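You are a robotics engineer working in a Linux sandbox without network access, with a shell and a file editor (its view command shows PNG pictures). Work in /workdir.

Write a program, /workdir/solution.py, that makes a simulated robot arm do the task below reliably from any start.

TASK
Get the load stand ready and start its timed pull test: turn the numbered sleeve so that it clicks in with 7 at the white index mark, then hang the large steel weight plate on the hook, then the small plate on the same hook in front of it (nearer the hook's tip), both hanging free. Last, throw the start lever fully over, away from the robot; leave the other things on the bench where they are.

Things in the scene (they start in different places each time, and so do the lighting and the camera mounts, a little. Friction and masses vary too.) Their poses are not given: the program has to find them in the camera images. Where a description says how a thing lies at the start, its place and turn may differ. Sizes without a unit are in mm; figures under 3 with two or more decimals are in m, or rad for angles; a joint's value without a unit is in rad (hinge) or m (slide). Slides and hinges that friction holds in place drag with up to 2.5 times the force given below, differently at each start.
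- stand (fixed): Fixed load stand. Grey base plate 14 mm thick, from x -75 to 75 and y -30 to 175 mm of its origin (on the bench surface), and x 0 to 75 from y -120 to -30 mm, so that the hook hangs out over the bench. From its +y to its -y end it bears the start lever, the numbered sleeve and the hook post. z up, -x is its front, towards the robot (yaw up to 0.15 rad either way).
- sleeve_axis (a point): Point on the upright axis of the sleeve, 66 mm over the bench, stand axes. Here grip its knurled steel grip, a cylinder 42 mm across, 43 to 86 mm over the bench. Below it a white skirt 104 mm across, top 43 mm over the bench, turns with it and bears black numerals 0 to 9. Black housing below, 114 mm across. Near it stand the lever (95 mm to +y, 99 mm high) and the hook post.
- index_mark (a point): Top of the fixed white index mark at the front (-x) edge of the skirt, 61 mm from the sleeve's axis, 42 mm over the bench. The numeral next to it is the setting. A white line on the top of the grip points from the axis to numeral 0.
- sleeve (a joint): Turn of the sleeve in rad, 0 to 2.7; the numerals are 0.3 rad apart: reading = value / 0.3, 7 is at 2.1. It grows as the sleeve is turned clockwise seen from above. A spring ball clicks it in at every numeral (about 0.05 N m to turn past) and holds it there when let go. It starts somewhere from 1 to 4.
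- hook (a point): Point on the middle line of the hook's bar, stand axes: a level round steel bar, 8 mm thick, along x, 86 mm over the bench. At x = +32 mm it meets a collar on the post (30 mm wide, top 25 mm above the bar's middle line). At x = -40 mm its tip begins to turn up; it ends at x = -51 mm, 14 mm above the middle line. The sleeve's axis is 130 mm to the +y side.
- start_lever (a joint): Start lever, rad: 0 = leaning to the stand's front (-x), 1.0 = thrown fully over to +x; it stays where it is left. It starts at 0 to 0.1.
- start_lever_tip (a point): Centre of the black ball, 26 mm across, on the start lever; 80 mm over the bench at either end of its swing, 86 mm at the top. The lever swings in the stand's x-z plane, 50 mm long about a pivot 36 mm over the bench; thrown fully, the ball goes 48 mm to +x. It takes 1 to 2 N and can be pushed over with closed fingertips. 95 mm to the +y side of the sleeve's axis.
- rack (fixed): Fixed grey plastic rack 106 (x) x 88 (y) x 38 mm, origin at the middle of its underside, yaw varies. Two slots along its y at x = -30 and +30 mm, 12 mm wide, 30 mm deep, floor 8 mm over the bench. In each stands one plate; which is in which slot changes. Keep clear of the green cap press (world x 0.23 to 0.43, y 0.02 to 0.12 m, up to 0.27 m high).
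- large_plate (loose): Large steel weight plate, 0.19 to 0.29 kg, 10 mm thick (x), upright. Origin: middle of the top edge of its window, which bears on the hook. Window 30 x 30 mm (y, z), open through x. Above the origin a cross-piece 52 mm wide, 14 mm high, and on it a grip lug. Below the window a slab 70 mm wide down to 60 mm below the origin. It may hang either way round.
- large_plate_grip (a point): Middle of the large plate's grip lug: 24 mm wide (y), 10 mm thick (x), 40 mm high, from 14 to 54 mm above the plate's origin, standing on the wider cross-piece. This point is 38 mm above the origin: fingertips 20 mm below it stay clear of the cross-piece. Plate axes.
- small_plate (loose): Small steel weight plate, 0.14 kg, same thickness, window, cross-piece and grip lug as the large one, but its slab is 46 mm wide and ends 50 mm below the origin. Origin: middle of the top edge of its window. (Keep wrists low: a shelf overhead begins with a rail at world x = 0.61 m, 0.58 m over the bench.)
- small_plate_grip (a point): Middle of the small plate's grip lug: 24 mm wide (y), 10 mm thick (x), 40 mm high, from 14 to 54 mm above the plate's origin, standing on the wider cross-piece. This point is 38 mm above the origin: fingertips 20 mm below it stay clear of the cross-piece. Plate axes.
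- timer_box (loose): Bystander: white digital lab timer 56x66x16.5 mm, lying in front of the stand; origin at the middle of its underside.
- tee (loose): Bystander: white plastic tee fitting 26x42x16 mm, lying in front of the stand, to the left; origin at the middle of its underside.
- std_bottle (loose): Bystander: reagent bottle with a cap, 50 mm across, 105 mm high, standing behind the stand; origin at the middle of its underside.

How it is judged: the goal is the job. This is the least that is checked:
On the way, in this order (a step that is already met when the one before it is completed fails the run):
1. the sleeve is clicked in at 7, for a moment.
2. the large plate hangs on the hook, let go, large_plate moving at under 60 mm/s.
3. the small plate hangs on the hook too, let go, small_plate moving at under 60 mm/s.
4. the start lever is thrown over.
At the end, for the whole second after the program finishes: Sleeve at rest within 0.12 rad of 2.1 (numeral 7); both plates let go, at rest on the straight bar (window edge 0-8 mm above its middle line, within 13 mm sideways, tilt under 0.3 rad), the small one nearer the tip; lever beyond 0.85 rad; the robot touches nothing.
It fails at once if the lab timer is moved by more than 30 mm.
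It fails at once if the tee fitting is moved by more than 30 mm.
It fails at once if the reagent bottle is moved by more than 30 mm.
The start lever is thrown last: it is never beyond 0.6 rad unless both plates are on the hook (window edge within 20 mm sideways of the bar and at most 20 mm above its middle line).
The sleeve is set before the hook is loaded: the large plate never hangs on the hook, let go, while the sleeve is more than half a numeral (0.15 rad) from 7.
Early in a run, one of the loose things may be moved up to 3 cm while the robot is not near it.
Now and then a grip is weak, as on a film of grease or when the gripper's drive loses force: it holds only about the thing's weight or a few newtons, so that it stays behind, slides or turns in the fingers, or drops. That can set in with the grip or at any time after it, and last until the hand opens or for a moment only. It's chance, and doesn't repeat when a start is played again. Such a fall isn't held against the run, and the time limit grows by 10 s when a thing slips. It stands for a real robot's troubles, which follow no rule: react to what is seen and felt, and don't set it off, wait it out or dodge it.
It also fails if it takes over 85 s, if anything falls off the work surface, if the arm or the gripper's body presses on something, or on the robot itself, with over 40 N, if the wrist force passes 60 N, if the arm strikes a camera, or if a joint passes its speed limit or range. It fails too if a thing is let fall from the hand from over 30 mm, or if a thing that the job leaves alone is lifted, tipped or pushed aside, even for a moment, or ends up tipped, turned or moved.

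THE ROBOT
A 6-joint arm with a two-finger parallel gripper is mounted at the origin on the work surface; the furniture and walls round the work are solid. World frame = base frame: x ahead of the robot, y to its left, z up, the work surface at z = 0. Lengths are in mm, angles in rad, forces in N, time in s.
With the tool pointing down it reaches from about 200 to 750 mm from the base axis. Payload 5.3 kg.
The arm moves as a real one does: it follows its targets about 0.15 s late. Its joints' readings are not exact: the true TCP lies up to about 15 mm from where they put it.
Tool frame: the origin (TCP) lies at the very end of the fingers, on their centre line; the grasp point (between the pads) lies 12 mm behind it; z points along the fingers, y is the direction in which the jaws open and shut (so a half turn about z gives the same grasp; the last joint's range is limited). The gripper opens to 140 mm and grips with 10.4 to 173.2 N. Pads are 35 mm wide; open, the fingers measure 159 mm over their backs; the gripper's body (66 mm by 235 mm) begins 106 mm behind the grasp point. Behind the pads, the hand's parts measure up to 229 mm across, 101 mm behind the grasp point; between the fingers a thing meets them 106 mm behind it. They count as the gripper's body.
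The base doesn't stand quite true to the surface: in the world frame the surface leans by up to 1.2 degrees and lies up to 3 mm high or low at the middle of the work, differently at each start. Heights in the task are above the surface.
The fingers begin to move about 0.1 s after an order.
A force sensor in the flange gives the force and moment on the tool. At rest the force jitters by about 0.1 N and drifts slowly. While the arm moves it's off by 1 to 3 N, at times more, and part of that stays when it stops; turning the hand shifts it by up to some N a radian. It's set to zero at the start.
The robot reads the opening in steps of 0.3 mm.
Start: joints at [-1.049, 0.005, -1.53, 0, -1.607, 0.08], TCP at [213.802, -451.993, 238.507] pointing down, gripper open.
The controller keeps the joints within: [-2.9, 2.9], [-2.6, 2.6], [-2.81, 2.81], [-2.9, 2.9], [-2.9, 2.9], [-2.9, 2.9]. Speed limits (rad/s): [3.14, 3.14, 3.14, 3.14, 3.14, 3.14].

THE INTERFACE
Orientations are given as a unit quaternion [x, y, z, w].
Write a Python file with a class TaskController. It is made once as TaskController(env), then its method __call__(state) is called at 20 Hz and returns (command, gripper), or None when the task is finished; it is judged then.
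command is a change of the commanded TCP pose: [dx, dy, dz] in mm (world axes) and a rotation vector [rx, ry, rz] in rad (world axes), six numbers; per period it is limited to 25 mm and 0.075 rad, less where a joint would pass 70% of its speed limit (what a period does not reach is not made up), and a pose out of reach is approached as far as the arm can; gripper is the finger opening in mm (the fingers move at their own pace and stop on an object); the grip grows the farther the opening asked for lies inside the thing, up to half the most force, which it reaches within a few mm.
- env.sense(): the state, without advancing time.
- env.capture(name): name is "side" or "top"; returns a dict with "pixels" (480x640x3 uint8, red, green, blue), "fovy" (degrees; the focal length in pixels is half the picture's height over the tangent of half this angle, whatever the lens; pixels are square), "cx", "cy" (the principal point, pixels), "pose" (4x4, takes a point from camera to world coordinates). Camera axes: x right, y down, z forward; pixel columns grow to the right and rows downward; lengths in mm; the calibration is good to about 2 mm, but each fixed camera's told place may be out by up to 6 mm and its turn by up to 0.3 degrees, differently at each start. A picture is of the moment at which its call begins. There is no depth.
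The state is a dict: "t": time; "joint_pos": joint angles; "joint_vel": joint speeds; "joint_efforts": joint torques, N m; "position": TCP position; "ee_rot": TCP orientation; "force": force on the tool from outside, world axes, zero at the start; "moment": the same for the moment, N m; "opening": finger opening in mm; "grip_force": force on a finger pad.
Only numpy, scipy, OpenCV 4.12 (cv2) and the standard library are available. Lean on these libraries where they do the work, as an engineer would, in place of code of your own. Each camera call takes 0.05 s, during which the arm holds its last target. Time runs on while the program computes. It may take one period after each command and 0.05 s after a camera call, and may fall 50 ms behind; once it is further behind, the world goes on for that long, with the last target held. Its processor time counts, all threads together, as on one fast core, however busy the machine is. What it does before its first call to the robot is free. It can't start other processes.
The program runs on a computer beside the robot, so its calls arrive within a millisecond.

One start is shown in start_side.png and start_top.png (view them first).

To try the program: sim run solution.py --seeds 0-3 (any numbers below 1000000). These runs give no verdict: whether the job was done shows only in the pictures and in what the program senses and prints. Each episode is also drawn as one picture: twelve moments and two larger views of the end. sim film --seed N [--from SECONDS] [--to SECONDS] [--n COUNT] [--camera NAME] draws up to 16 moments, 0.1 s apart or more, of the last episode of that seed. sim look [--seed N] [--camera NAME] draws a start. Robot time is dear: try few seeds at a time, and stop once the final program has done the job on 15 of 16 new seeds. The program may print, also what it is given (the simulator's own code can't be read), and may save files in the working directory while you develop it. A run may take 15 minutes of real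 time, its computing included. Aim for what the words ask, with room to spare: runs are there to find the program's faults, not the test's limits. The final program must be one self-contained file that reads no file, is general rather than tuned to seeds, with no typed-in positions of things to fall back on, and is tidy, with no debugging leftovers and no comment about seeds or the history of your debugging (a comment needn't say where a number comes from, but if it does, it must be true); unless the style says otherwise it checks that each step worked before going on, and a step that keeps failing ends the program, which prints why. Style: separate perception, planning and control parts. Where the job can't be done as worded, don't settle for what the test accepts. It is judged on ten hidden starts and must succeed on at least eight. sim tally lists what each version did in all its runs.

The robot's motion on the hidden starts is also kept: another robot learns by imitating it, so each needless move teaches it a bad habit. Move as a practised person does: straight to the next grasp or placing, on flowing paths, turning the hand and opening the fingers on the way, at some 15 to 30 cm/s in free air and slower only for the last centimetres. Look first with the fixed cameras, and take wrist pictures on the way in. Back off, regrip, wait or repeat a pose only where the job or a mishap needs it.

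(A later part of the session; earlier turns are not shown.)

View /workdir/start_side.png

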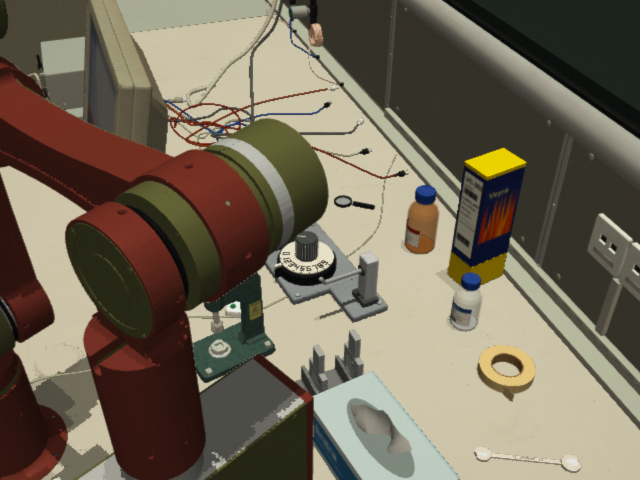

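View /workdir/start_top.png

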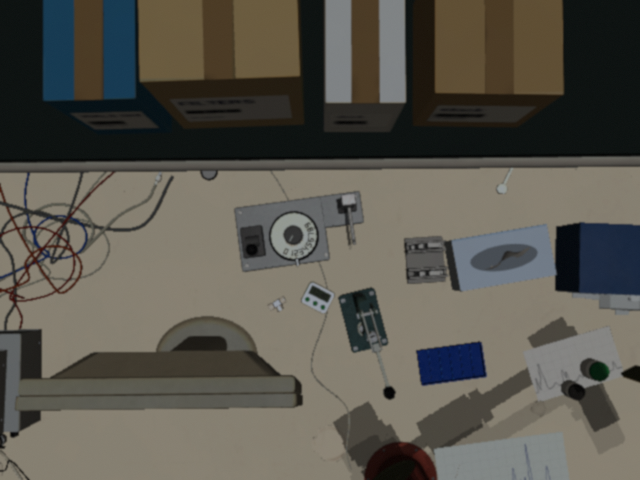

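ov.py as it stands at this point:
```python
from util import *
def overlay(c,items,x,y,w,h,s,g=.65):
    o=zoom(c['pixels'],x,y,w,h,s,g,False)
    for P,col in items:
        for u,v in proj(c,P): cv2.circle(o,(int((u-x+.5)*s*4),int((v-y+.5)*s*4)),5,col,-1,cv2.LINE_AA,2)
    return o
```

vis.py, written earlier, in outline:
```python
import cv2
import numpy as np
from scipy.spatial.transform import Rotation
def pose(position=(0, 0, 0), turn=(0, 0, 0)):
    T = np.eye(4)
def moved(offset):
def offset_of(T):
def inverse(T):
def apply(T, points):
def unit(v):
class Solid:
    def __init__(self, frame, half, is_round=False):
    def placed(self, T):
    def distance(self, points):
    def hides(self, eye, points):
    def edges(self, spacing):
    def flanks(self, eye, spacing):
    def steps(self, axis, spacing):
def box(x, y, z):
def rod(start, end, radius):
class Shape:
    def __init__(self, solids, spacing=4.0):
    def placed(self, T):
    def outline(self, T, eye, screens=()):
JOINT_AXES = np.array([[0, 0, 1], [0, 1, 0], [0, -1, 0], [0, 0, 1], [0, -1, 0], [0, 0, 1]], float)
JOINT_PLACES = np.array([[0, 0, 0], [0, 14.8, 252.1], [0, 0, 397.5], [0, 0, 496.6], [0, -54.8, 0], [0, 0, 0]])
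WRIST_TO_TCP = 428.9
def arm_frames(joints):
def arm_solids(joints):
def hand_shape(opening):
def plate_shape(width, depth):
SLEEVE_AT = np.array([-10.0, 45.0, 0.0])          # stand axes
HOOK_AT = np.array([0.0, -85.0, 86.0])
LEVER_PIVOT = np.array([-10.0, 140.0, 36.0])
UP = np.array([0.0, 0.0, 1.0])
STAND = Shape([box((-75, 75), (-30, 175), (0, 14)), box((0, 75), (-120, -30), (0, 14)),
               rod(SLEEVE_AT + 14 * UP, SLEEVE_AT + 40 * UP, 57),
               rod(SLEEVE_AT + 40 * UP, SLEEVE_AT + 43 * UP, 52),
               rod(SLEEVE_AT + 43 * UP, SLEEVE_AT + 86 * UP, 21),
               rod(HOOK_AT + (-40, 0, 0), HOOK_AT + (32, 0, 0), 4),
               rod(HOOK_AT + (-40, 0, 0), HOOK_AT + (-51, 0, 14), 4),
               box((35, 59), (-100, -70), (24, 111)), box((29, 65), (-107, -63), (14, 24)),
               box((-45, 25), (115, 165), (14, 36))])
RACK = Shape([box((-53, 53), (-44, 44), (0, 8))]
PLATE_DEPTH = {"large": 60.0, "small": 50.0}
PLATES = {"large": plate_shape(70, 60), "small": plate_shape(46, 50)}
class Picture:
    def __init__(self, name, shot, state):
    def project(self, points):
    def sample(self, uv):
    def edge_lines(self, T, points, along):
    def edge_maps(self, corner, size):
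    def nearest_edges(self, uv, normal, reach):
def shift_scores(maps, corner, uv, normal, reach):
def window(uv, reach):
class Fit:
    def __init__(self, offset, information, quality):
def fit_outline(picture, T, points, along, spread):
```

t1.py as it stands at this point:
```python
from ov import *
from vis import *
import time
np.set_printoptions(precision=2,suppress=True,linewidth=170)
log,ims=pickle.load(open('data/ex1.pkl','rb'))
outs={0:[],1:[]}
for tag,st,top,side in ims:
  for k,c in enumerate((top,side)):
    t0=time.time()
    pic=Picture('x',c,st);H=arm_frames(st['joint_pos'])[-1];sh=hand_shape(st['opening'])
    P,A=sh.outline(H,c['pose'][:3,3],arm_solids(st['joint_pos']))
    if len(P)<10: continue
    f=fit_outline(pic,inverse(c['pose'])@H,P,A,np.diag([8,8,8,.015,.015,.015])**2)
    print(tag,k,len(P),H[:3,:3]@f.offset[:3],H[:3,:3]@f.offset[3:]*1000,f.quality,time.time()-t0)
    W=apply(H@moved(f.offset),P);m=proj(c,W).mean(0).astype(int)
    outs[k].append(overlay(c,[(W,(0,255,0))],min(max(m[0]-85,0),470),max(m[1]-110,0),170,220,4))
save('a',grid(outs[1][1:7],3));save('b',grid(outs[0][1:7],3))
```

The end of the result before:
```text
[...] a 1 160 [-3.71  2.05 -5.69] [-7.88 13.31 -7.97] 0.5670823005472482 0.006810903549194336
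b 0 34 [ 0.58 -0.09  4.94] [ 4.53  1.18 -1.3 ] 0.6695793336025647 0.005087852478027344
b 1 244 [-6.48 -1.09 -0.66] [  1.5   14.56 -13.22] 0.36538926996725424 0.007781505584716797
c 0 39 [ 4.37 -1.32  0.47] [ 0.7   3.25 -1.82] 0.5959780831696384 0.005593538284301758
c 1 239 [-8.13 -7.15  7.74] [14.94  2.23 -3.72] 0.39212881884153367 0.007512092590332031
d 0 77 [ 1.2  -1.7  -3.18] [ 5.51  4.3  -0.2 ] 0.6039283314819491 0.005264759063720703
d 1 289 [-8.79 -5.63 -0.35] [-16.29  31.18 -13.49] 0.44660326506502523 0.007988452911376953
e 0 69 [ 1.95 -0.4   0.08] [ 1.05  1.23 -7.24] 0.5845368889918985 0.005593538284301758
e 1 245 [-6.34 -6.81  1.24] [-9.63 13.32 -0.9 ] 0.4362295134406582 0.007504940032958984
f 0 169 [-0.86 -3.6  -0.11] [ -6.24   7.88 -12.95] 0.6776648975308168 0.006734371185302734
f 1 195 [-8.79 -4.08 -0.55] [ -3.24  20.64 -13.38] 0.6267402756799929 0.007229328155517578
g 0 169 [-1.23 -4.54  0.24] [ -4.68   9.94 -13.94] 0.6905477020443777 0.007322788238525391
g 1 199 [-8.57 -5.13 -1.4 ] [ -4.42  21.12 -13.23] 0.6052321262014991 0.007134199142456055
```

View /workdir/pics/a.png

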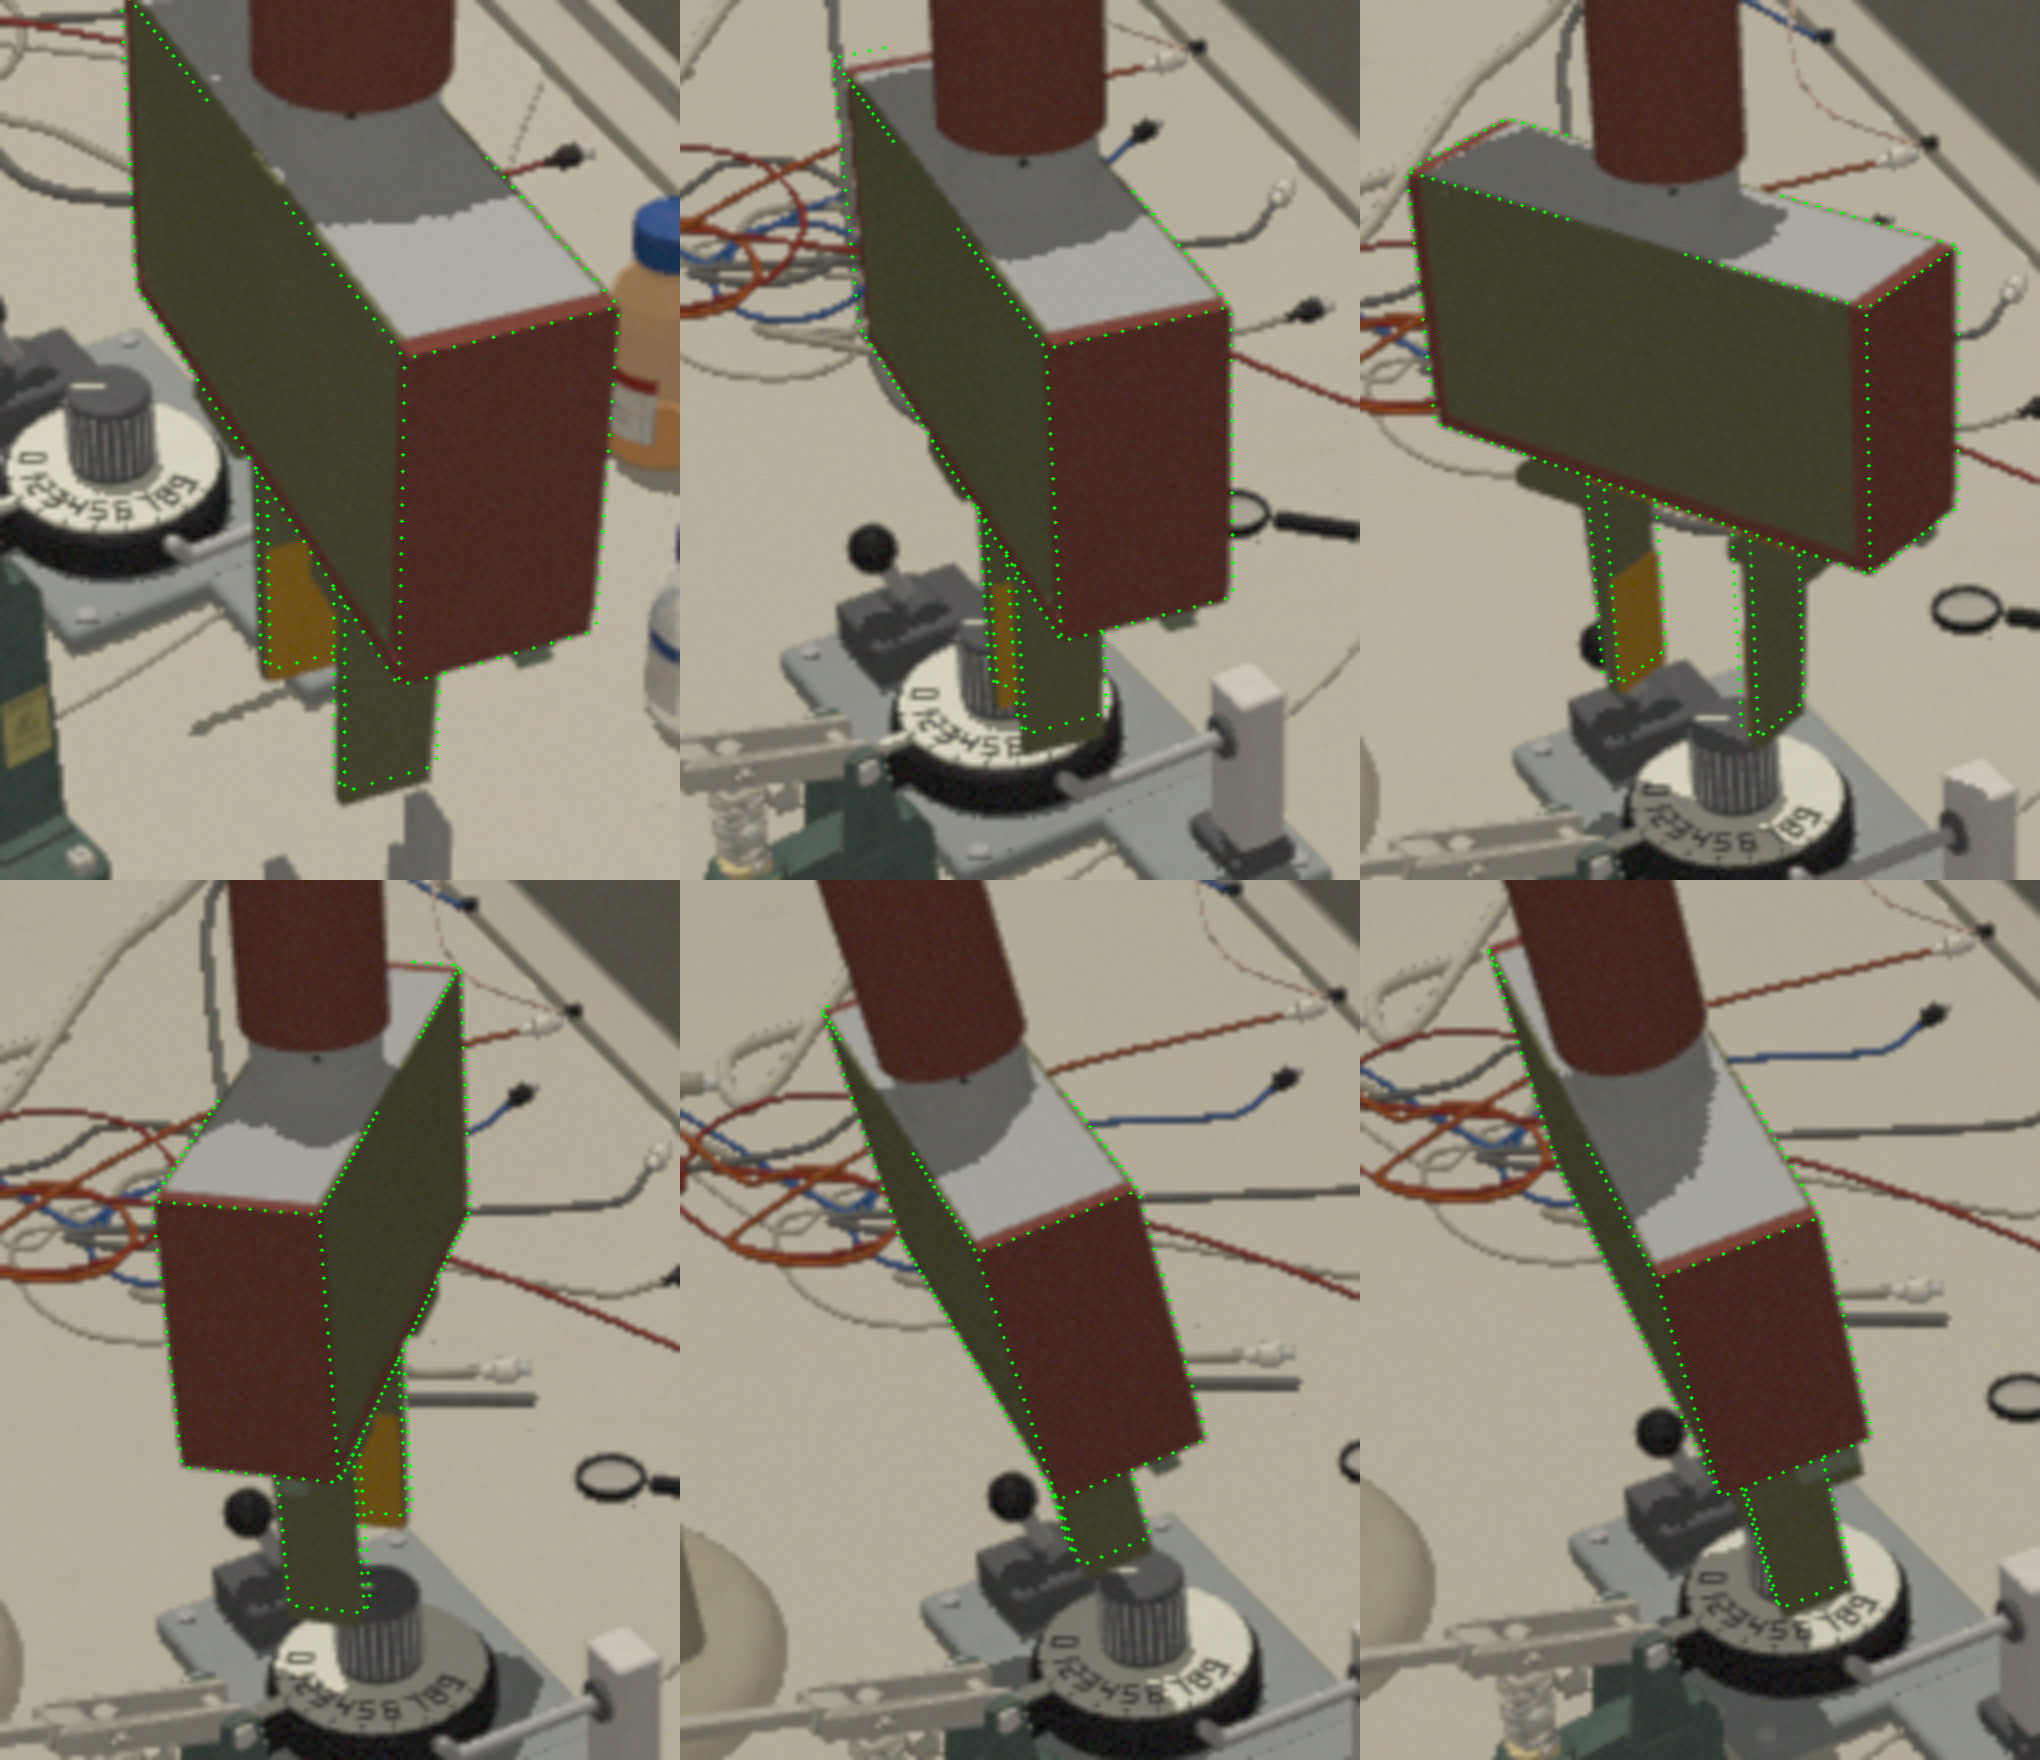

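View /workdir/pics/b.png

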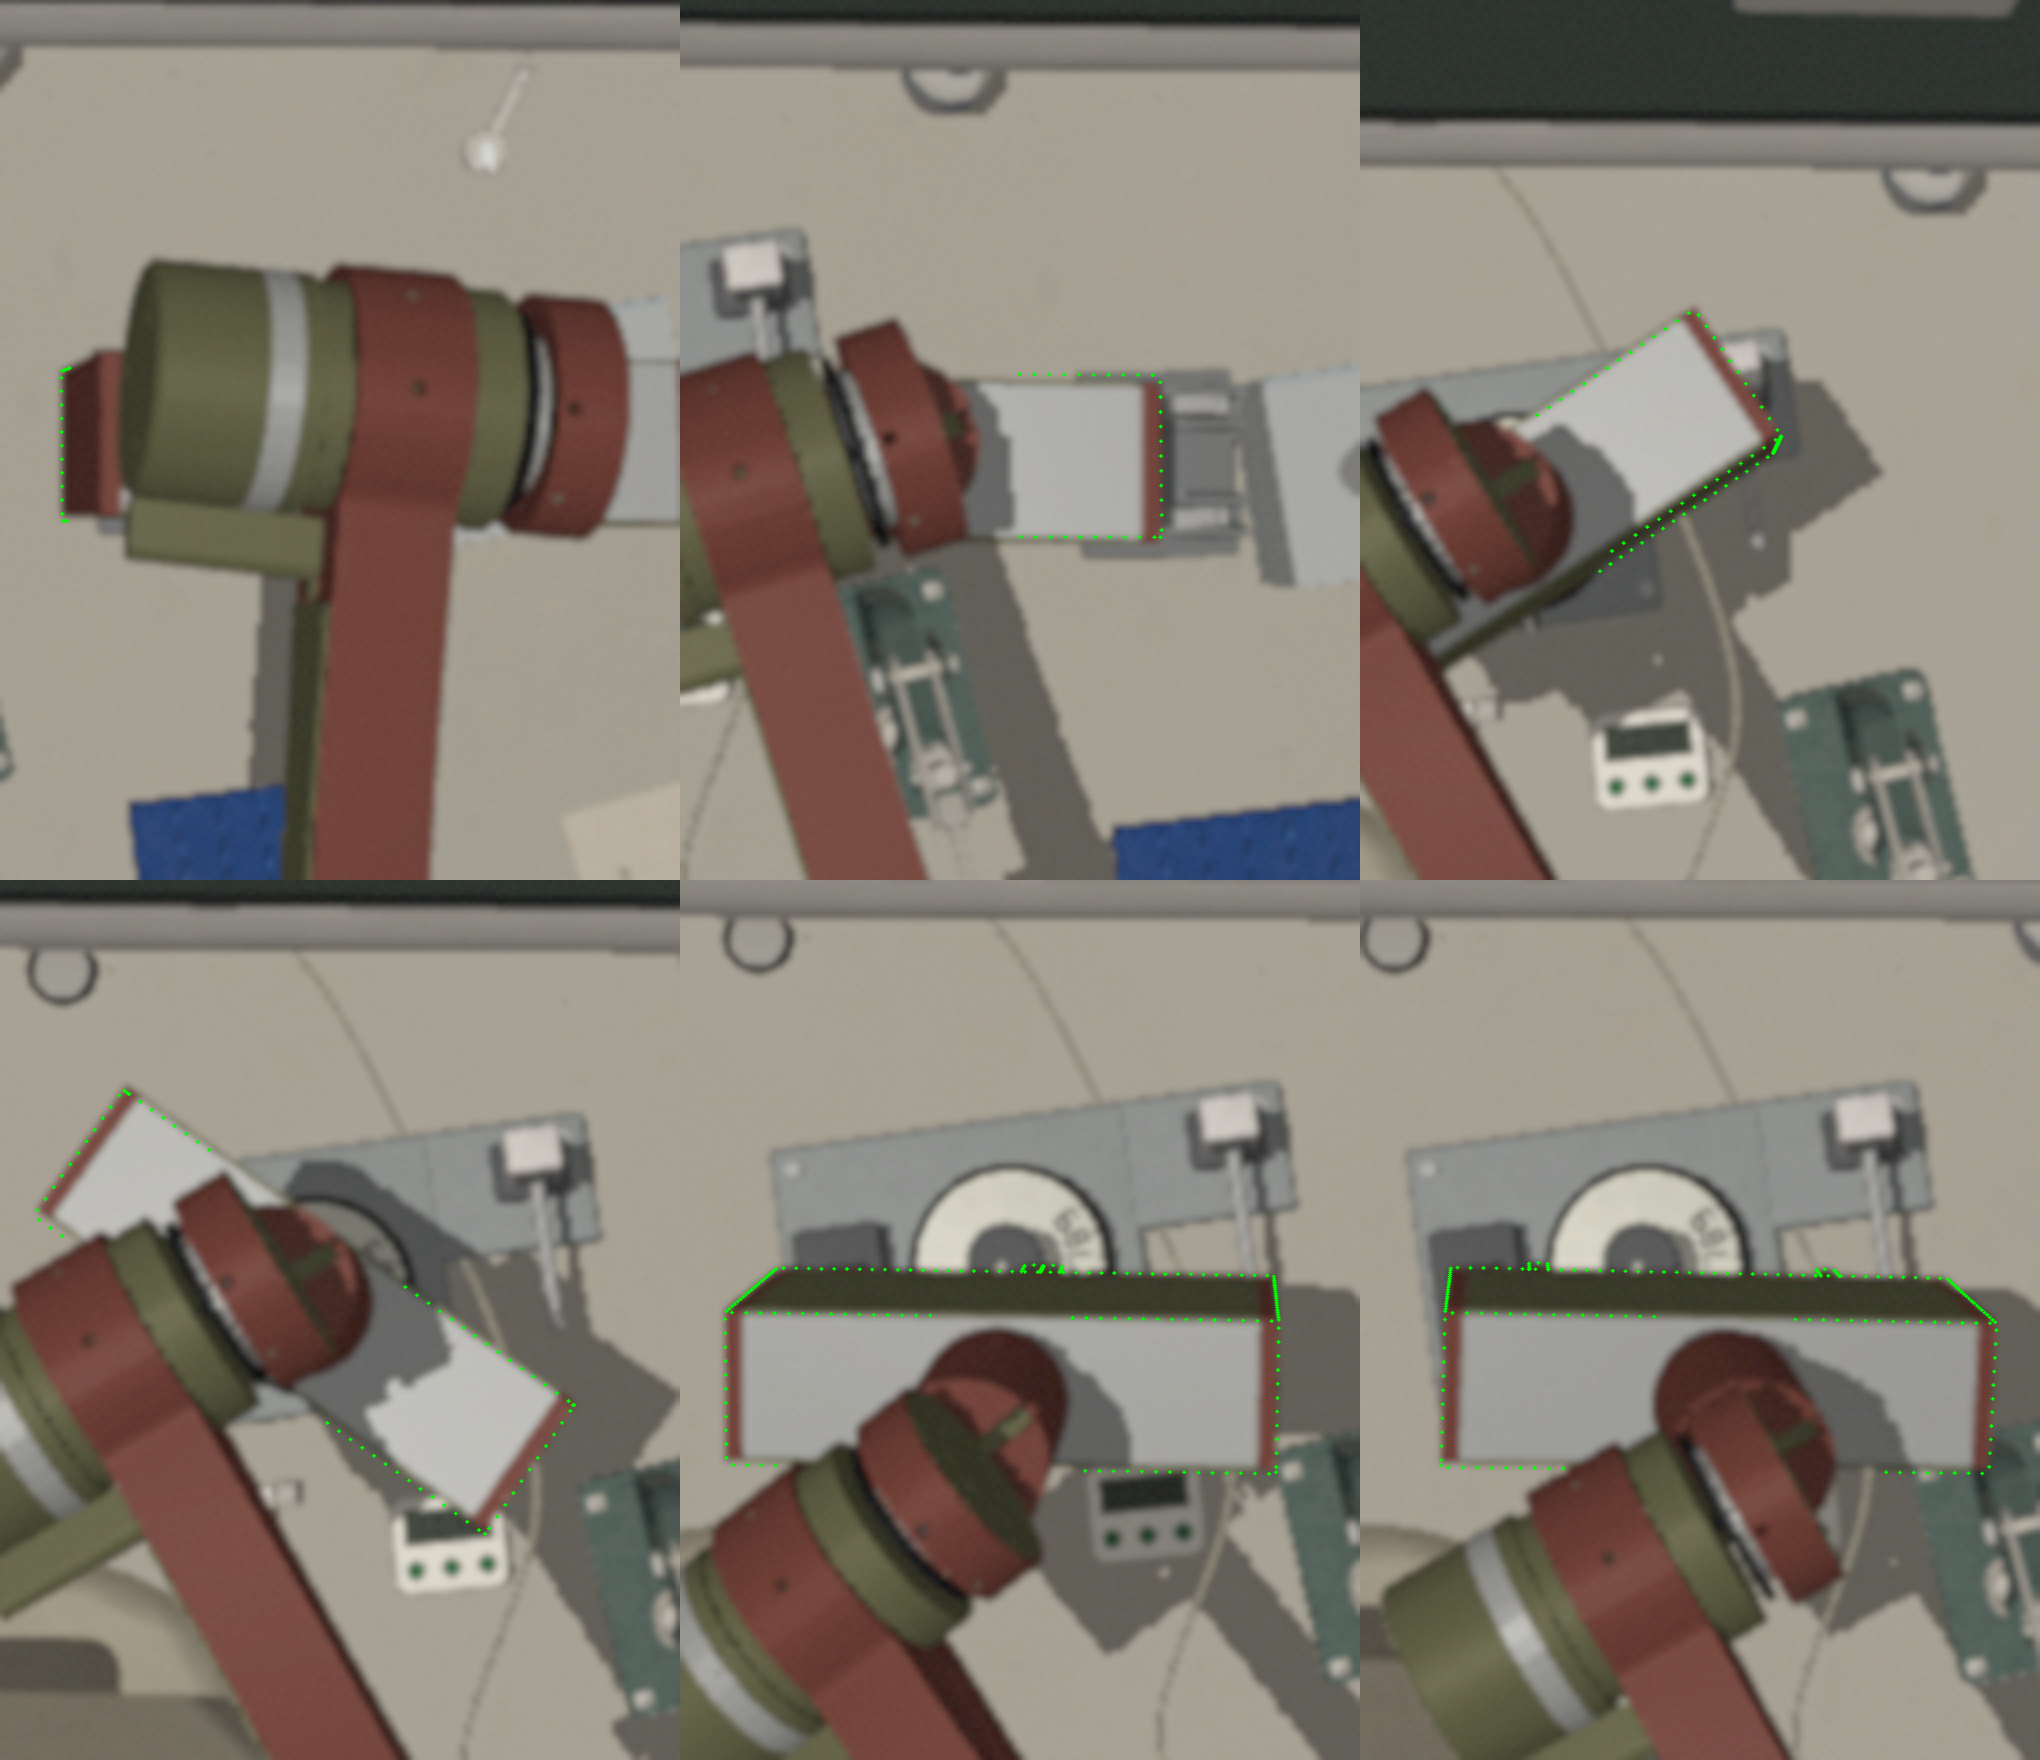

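```bash
cd /workdir; cat > t2.py <<'E'
from ov import *
from vis import *
from scipy.optimize import least_squares
np.set_printoptions(precision=2,suppress=True,linewidth=170)
log,ims=pickle.load(open('data/ex1.pkl','rb'))
names='a b z0 z1 c t0 t1 p w'.split()
d0=np.array([33,117.5,124,243,6,7,14,55,17.5])
def model(d,o):
    a,b,z0,z1,c,t0,t1,p,w=d;S=[]
    for s in(-1,1):
        for z in(-z0,-z1): S+= [((s*a,-b,z),(s*a,b,z),30),((-a,s*b,z),(a,s*b,z),10)]
        S+=[((-a,s*(b-c),-z1),(a,s*(b-c),-z1),10)]
        for r in(-1,1):
            S+=[((r*a,s*b,-z0),(r*a,s*b,-z1),15),((r*a,s*(b-c),-z0-8),(r*a,s*(b-c),-z1),10)]
            S+=[((r*w,s*(o/2+t0),0),(r*w,s*(o/2+t1),-100),15),((r*w,s*o/2,0),(r*w,s*o/2,-p),10)]
        S+=[((-w,s*(o/2+t0),0),(w,s*(o/2+t0),0),10),((-w,s*o/2,0),(w,s*o/2,0),10),((-w,s*o/2,-p),(w,s*o/2,-p),6)]
    P=np.vstack([np.array(u)+(np.array(v)-u)*((np.arange(n)+.5)/n)[:,None] for u,v,n in S]);A=np.vstack([np.tile(unit(np.array(v)-np.array(u,float)),(n,1)) for u,v,n in S])
    sol=[box((-a,a),(-b,b),(-z0,-z1))]+[box((-w,w),(s*o/2,s*(o/2+t0)),(0,-118)) for s in(-1,1)]
    return P,A,sol
views=[(st,k,c,Picture('x',c,st)) for _,st,*cs in ims for k,c in enumerate(cs)]
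x=np.r_[d0,np.zeros(18)];sig=np.r_[np.full(9,10.),[3.5]*3,[.003]*3,[3.5]*3,[.003]*3,[.008]*6];x0=x.copy()
x[15:18]=[6,3,0]
def geo(x,st,k,c):
    H=arm_frames(st['joint_pos']+x[21:27])[-1];C=c['pose']@np.eye(4);m=moved(x[9+6*k:15+6*k]);C[:3,:3]=m[:3,:3]@C[:3,:3];C[:3,3]+=m[:3,3]
    return H,C
for it,reach in enumerate([5,4,4,3,3,2,2,2,2]):
    M=[]
    for st,k,c,pic in views:
        H,C=geo(x,st,k,c);P,A,sol=model(x[:9],st['opening']);eye=C[:3,3];vis=np.ones(len(P),bool)
        for s in [s.placed(H) for s in sol]+arm_solids(st['joint_pos']): vis&=~s.hides(eye,apply(H,P))
        uv,n,_=pic.edge_lines(inverse(C)@H,P[vis],A[vis]);g,w=pic.nearest_edges(uv,n,reach);M.append((vis,uv+g[:,None]*n,n,np.sqrt(w)))
    def res(x):
        r=[]
        for (st,k,c,pic),(vis,t,n,w) in zip(views,M):
            H,C=geo(x,st,k,c);P=model(x[:9],st['opening'])[0][vis];r.append(((pic.project(apply(inverse(C)@H,P))-t)*n).sum(1)*w)
        return np.concatenate(r+[(x-x0)/sig*.5])
    r=least_squares(res,x,x_scale=sig,loss='cauchy',f_scale=reach/4,max_nfev=8);x=r.x
    print(dict(zip(names,x[:9].round(1).tolist())),np.median(abs(r.fun)))
print(x[9:12],x[12:15]*1e3,x[15:18],x[18:21]*1e3,x[21:]*1e3)
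outs={0:[],1:[]}
for (st,k,c,pic),(vis,*_) in zip(views,M):
    H,C=geo(x,st,k,c);W=apply(H,model(x[:9],st['opening'])[0][vis]);c=dict(c,pose=C);m=proj(c,W).mean(0).astype(int)
    outs[k].append(overlay(c,[(W,(0,255,0))],min(max(m[0]-85,0),470),max(m[1]-110,0),170,220,4))
save('a',grid(outs[1][1:7],3))
E
time python3 t2.py
```

View /workdir/pics/a.png

```text
{'a': 32.7, 'b': 117.1, 'z0': 126.0, 'z1': 248.3, 'c': 6.5, 't0': 8.6, 't1': 9.1, 'p': 63.0, 'w': 18.1} 0.4868906220976269
{'a': 32.7, 'b': 117.0, 'z0': 126.4, 'z1': 248.5, 'c': 7.2, 't0': 8.8, 't1': 7.8, 'p': 63.9, 'w': 18.0} 0.2929669368791468
{'a': 32.7, 'b': 117.1, 'z0': 126.2, 'z1': 248.2, 'c': 7.4, 't0': 8.9, 't1': 4.6, 'p': 63.9, 'w': 18.1} 0.2842907723654139
{'a': 32.7, 'b': 117.2, 'z0': 126.2, 'z1': 248.0, 'c': 7.5, 't0': 8.9, 't1': 3.4, 'p': 64.1, 'w': 18.0} 0.26778148436828964
{'a': 32.7, 'b': 117.2, 'z0': 126.1, 'z1': 247.9, 'c': 7.6, 't0': 8.8, 't1': 2.9, 'p': 64.1, 'w': 17.9} 0.26887178533449346
{'a': 32.7, 'b': 117.2, 'z0': 126.1, 'z1': 247.8, 'c': 7.6, 't0': 8.9, 't1': 2.9, 'p': 64.1, 'w': 17.9} 0.25593565830264364
{'a': 32.7, 'b': 117.2, 'z0': 126.1, 'z1': 247.9, 'c': 7.6, 't0': 8.8, 't1': 3.1, 'p': 64.1, 'w': 18.0} 0.25933611281399843
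{'a': 32.7, 'b': 117.2, 'z0': 126.1, 'z1': 247.8, 'c': 7.6, 't0': 8.9, 't1': 3.1, 'p': 64.1, 'w': 17.9} 0.2601906556269279
{'a': 32.7, 'b': 117.2, 'z0': 126.1, 'z1': 247.8, 'c': 7.6, 't0': 8.9, 't1': 3.1, 'p': 64.1, 'w': 17.9} 0.2586321852295023
[ 1.78 -6.56 -4.3 ] [5.12 5.33 2.28] [-1.23  0.55  1.48] [-2.45 -4.95  0.3 ] [-4.62  7.57 -9.65  3.08 -0.67  5.1 ]

real	0m17.150s
user	0m32.949s
sys	0m0.170s
```

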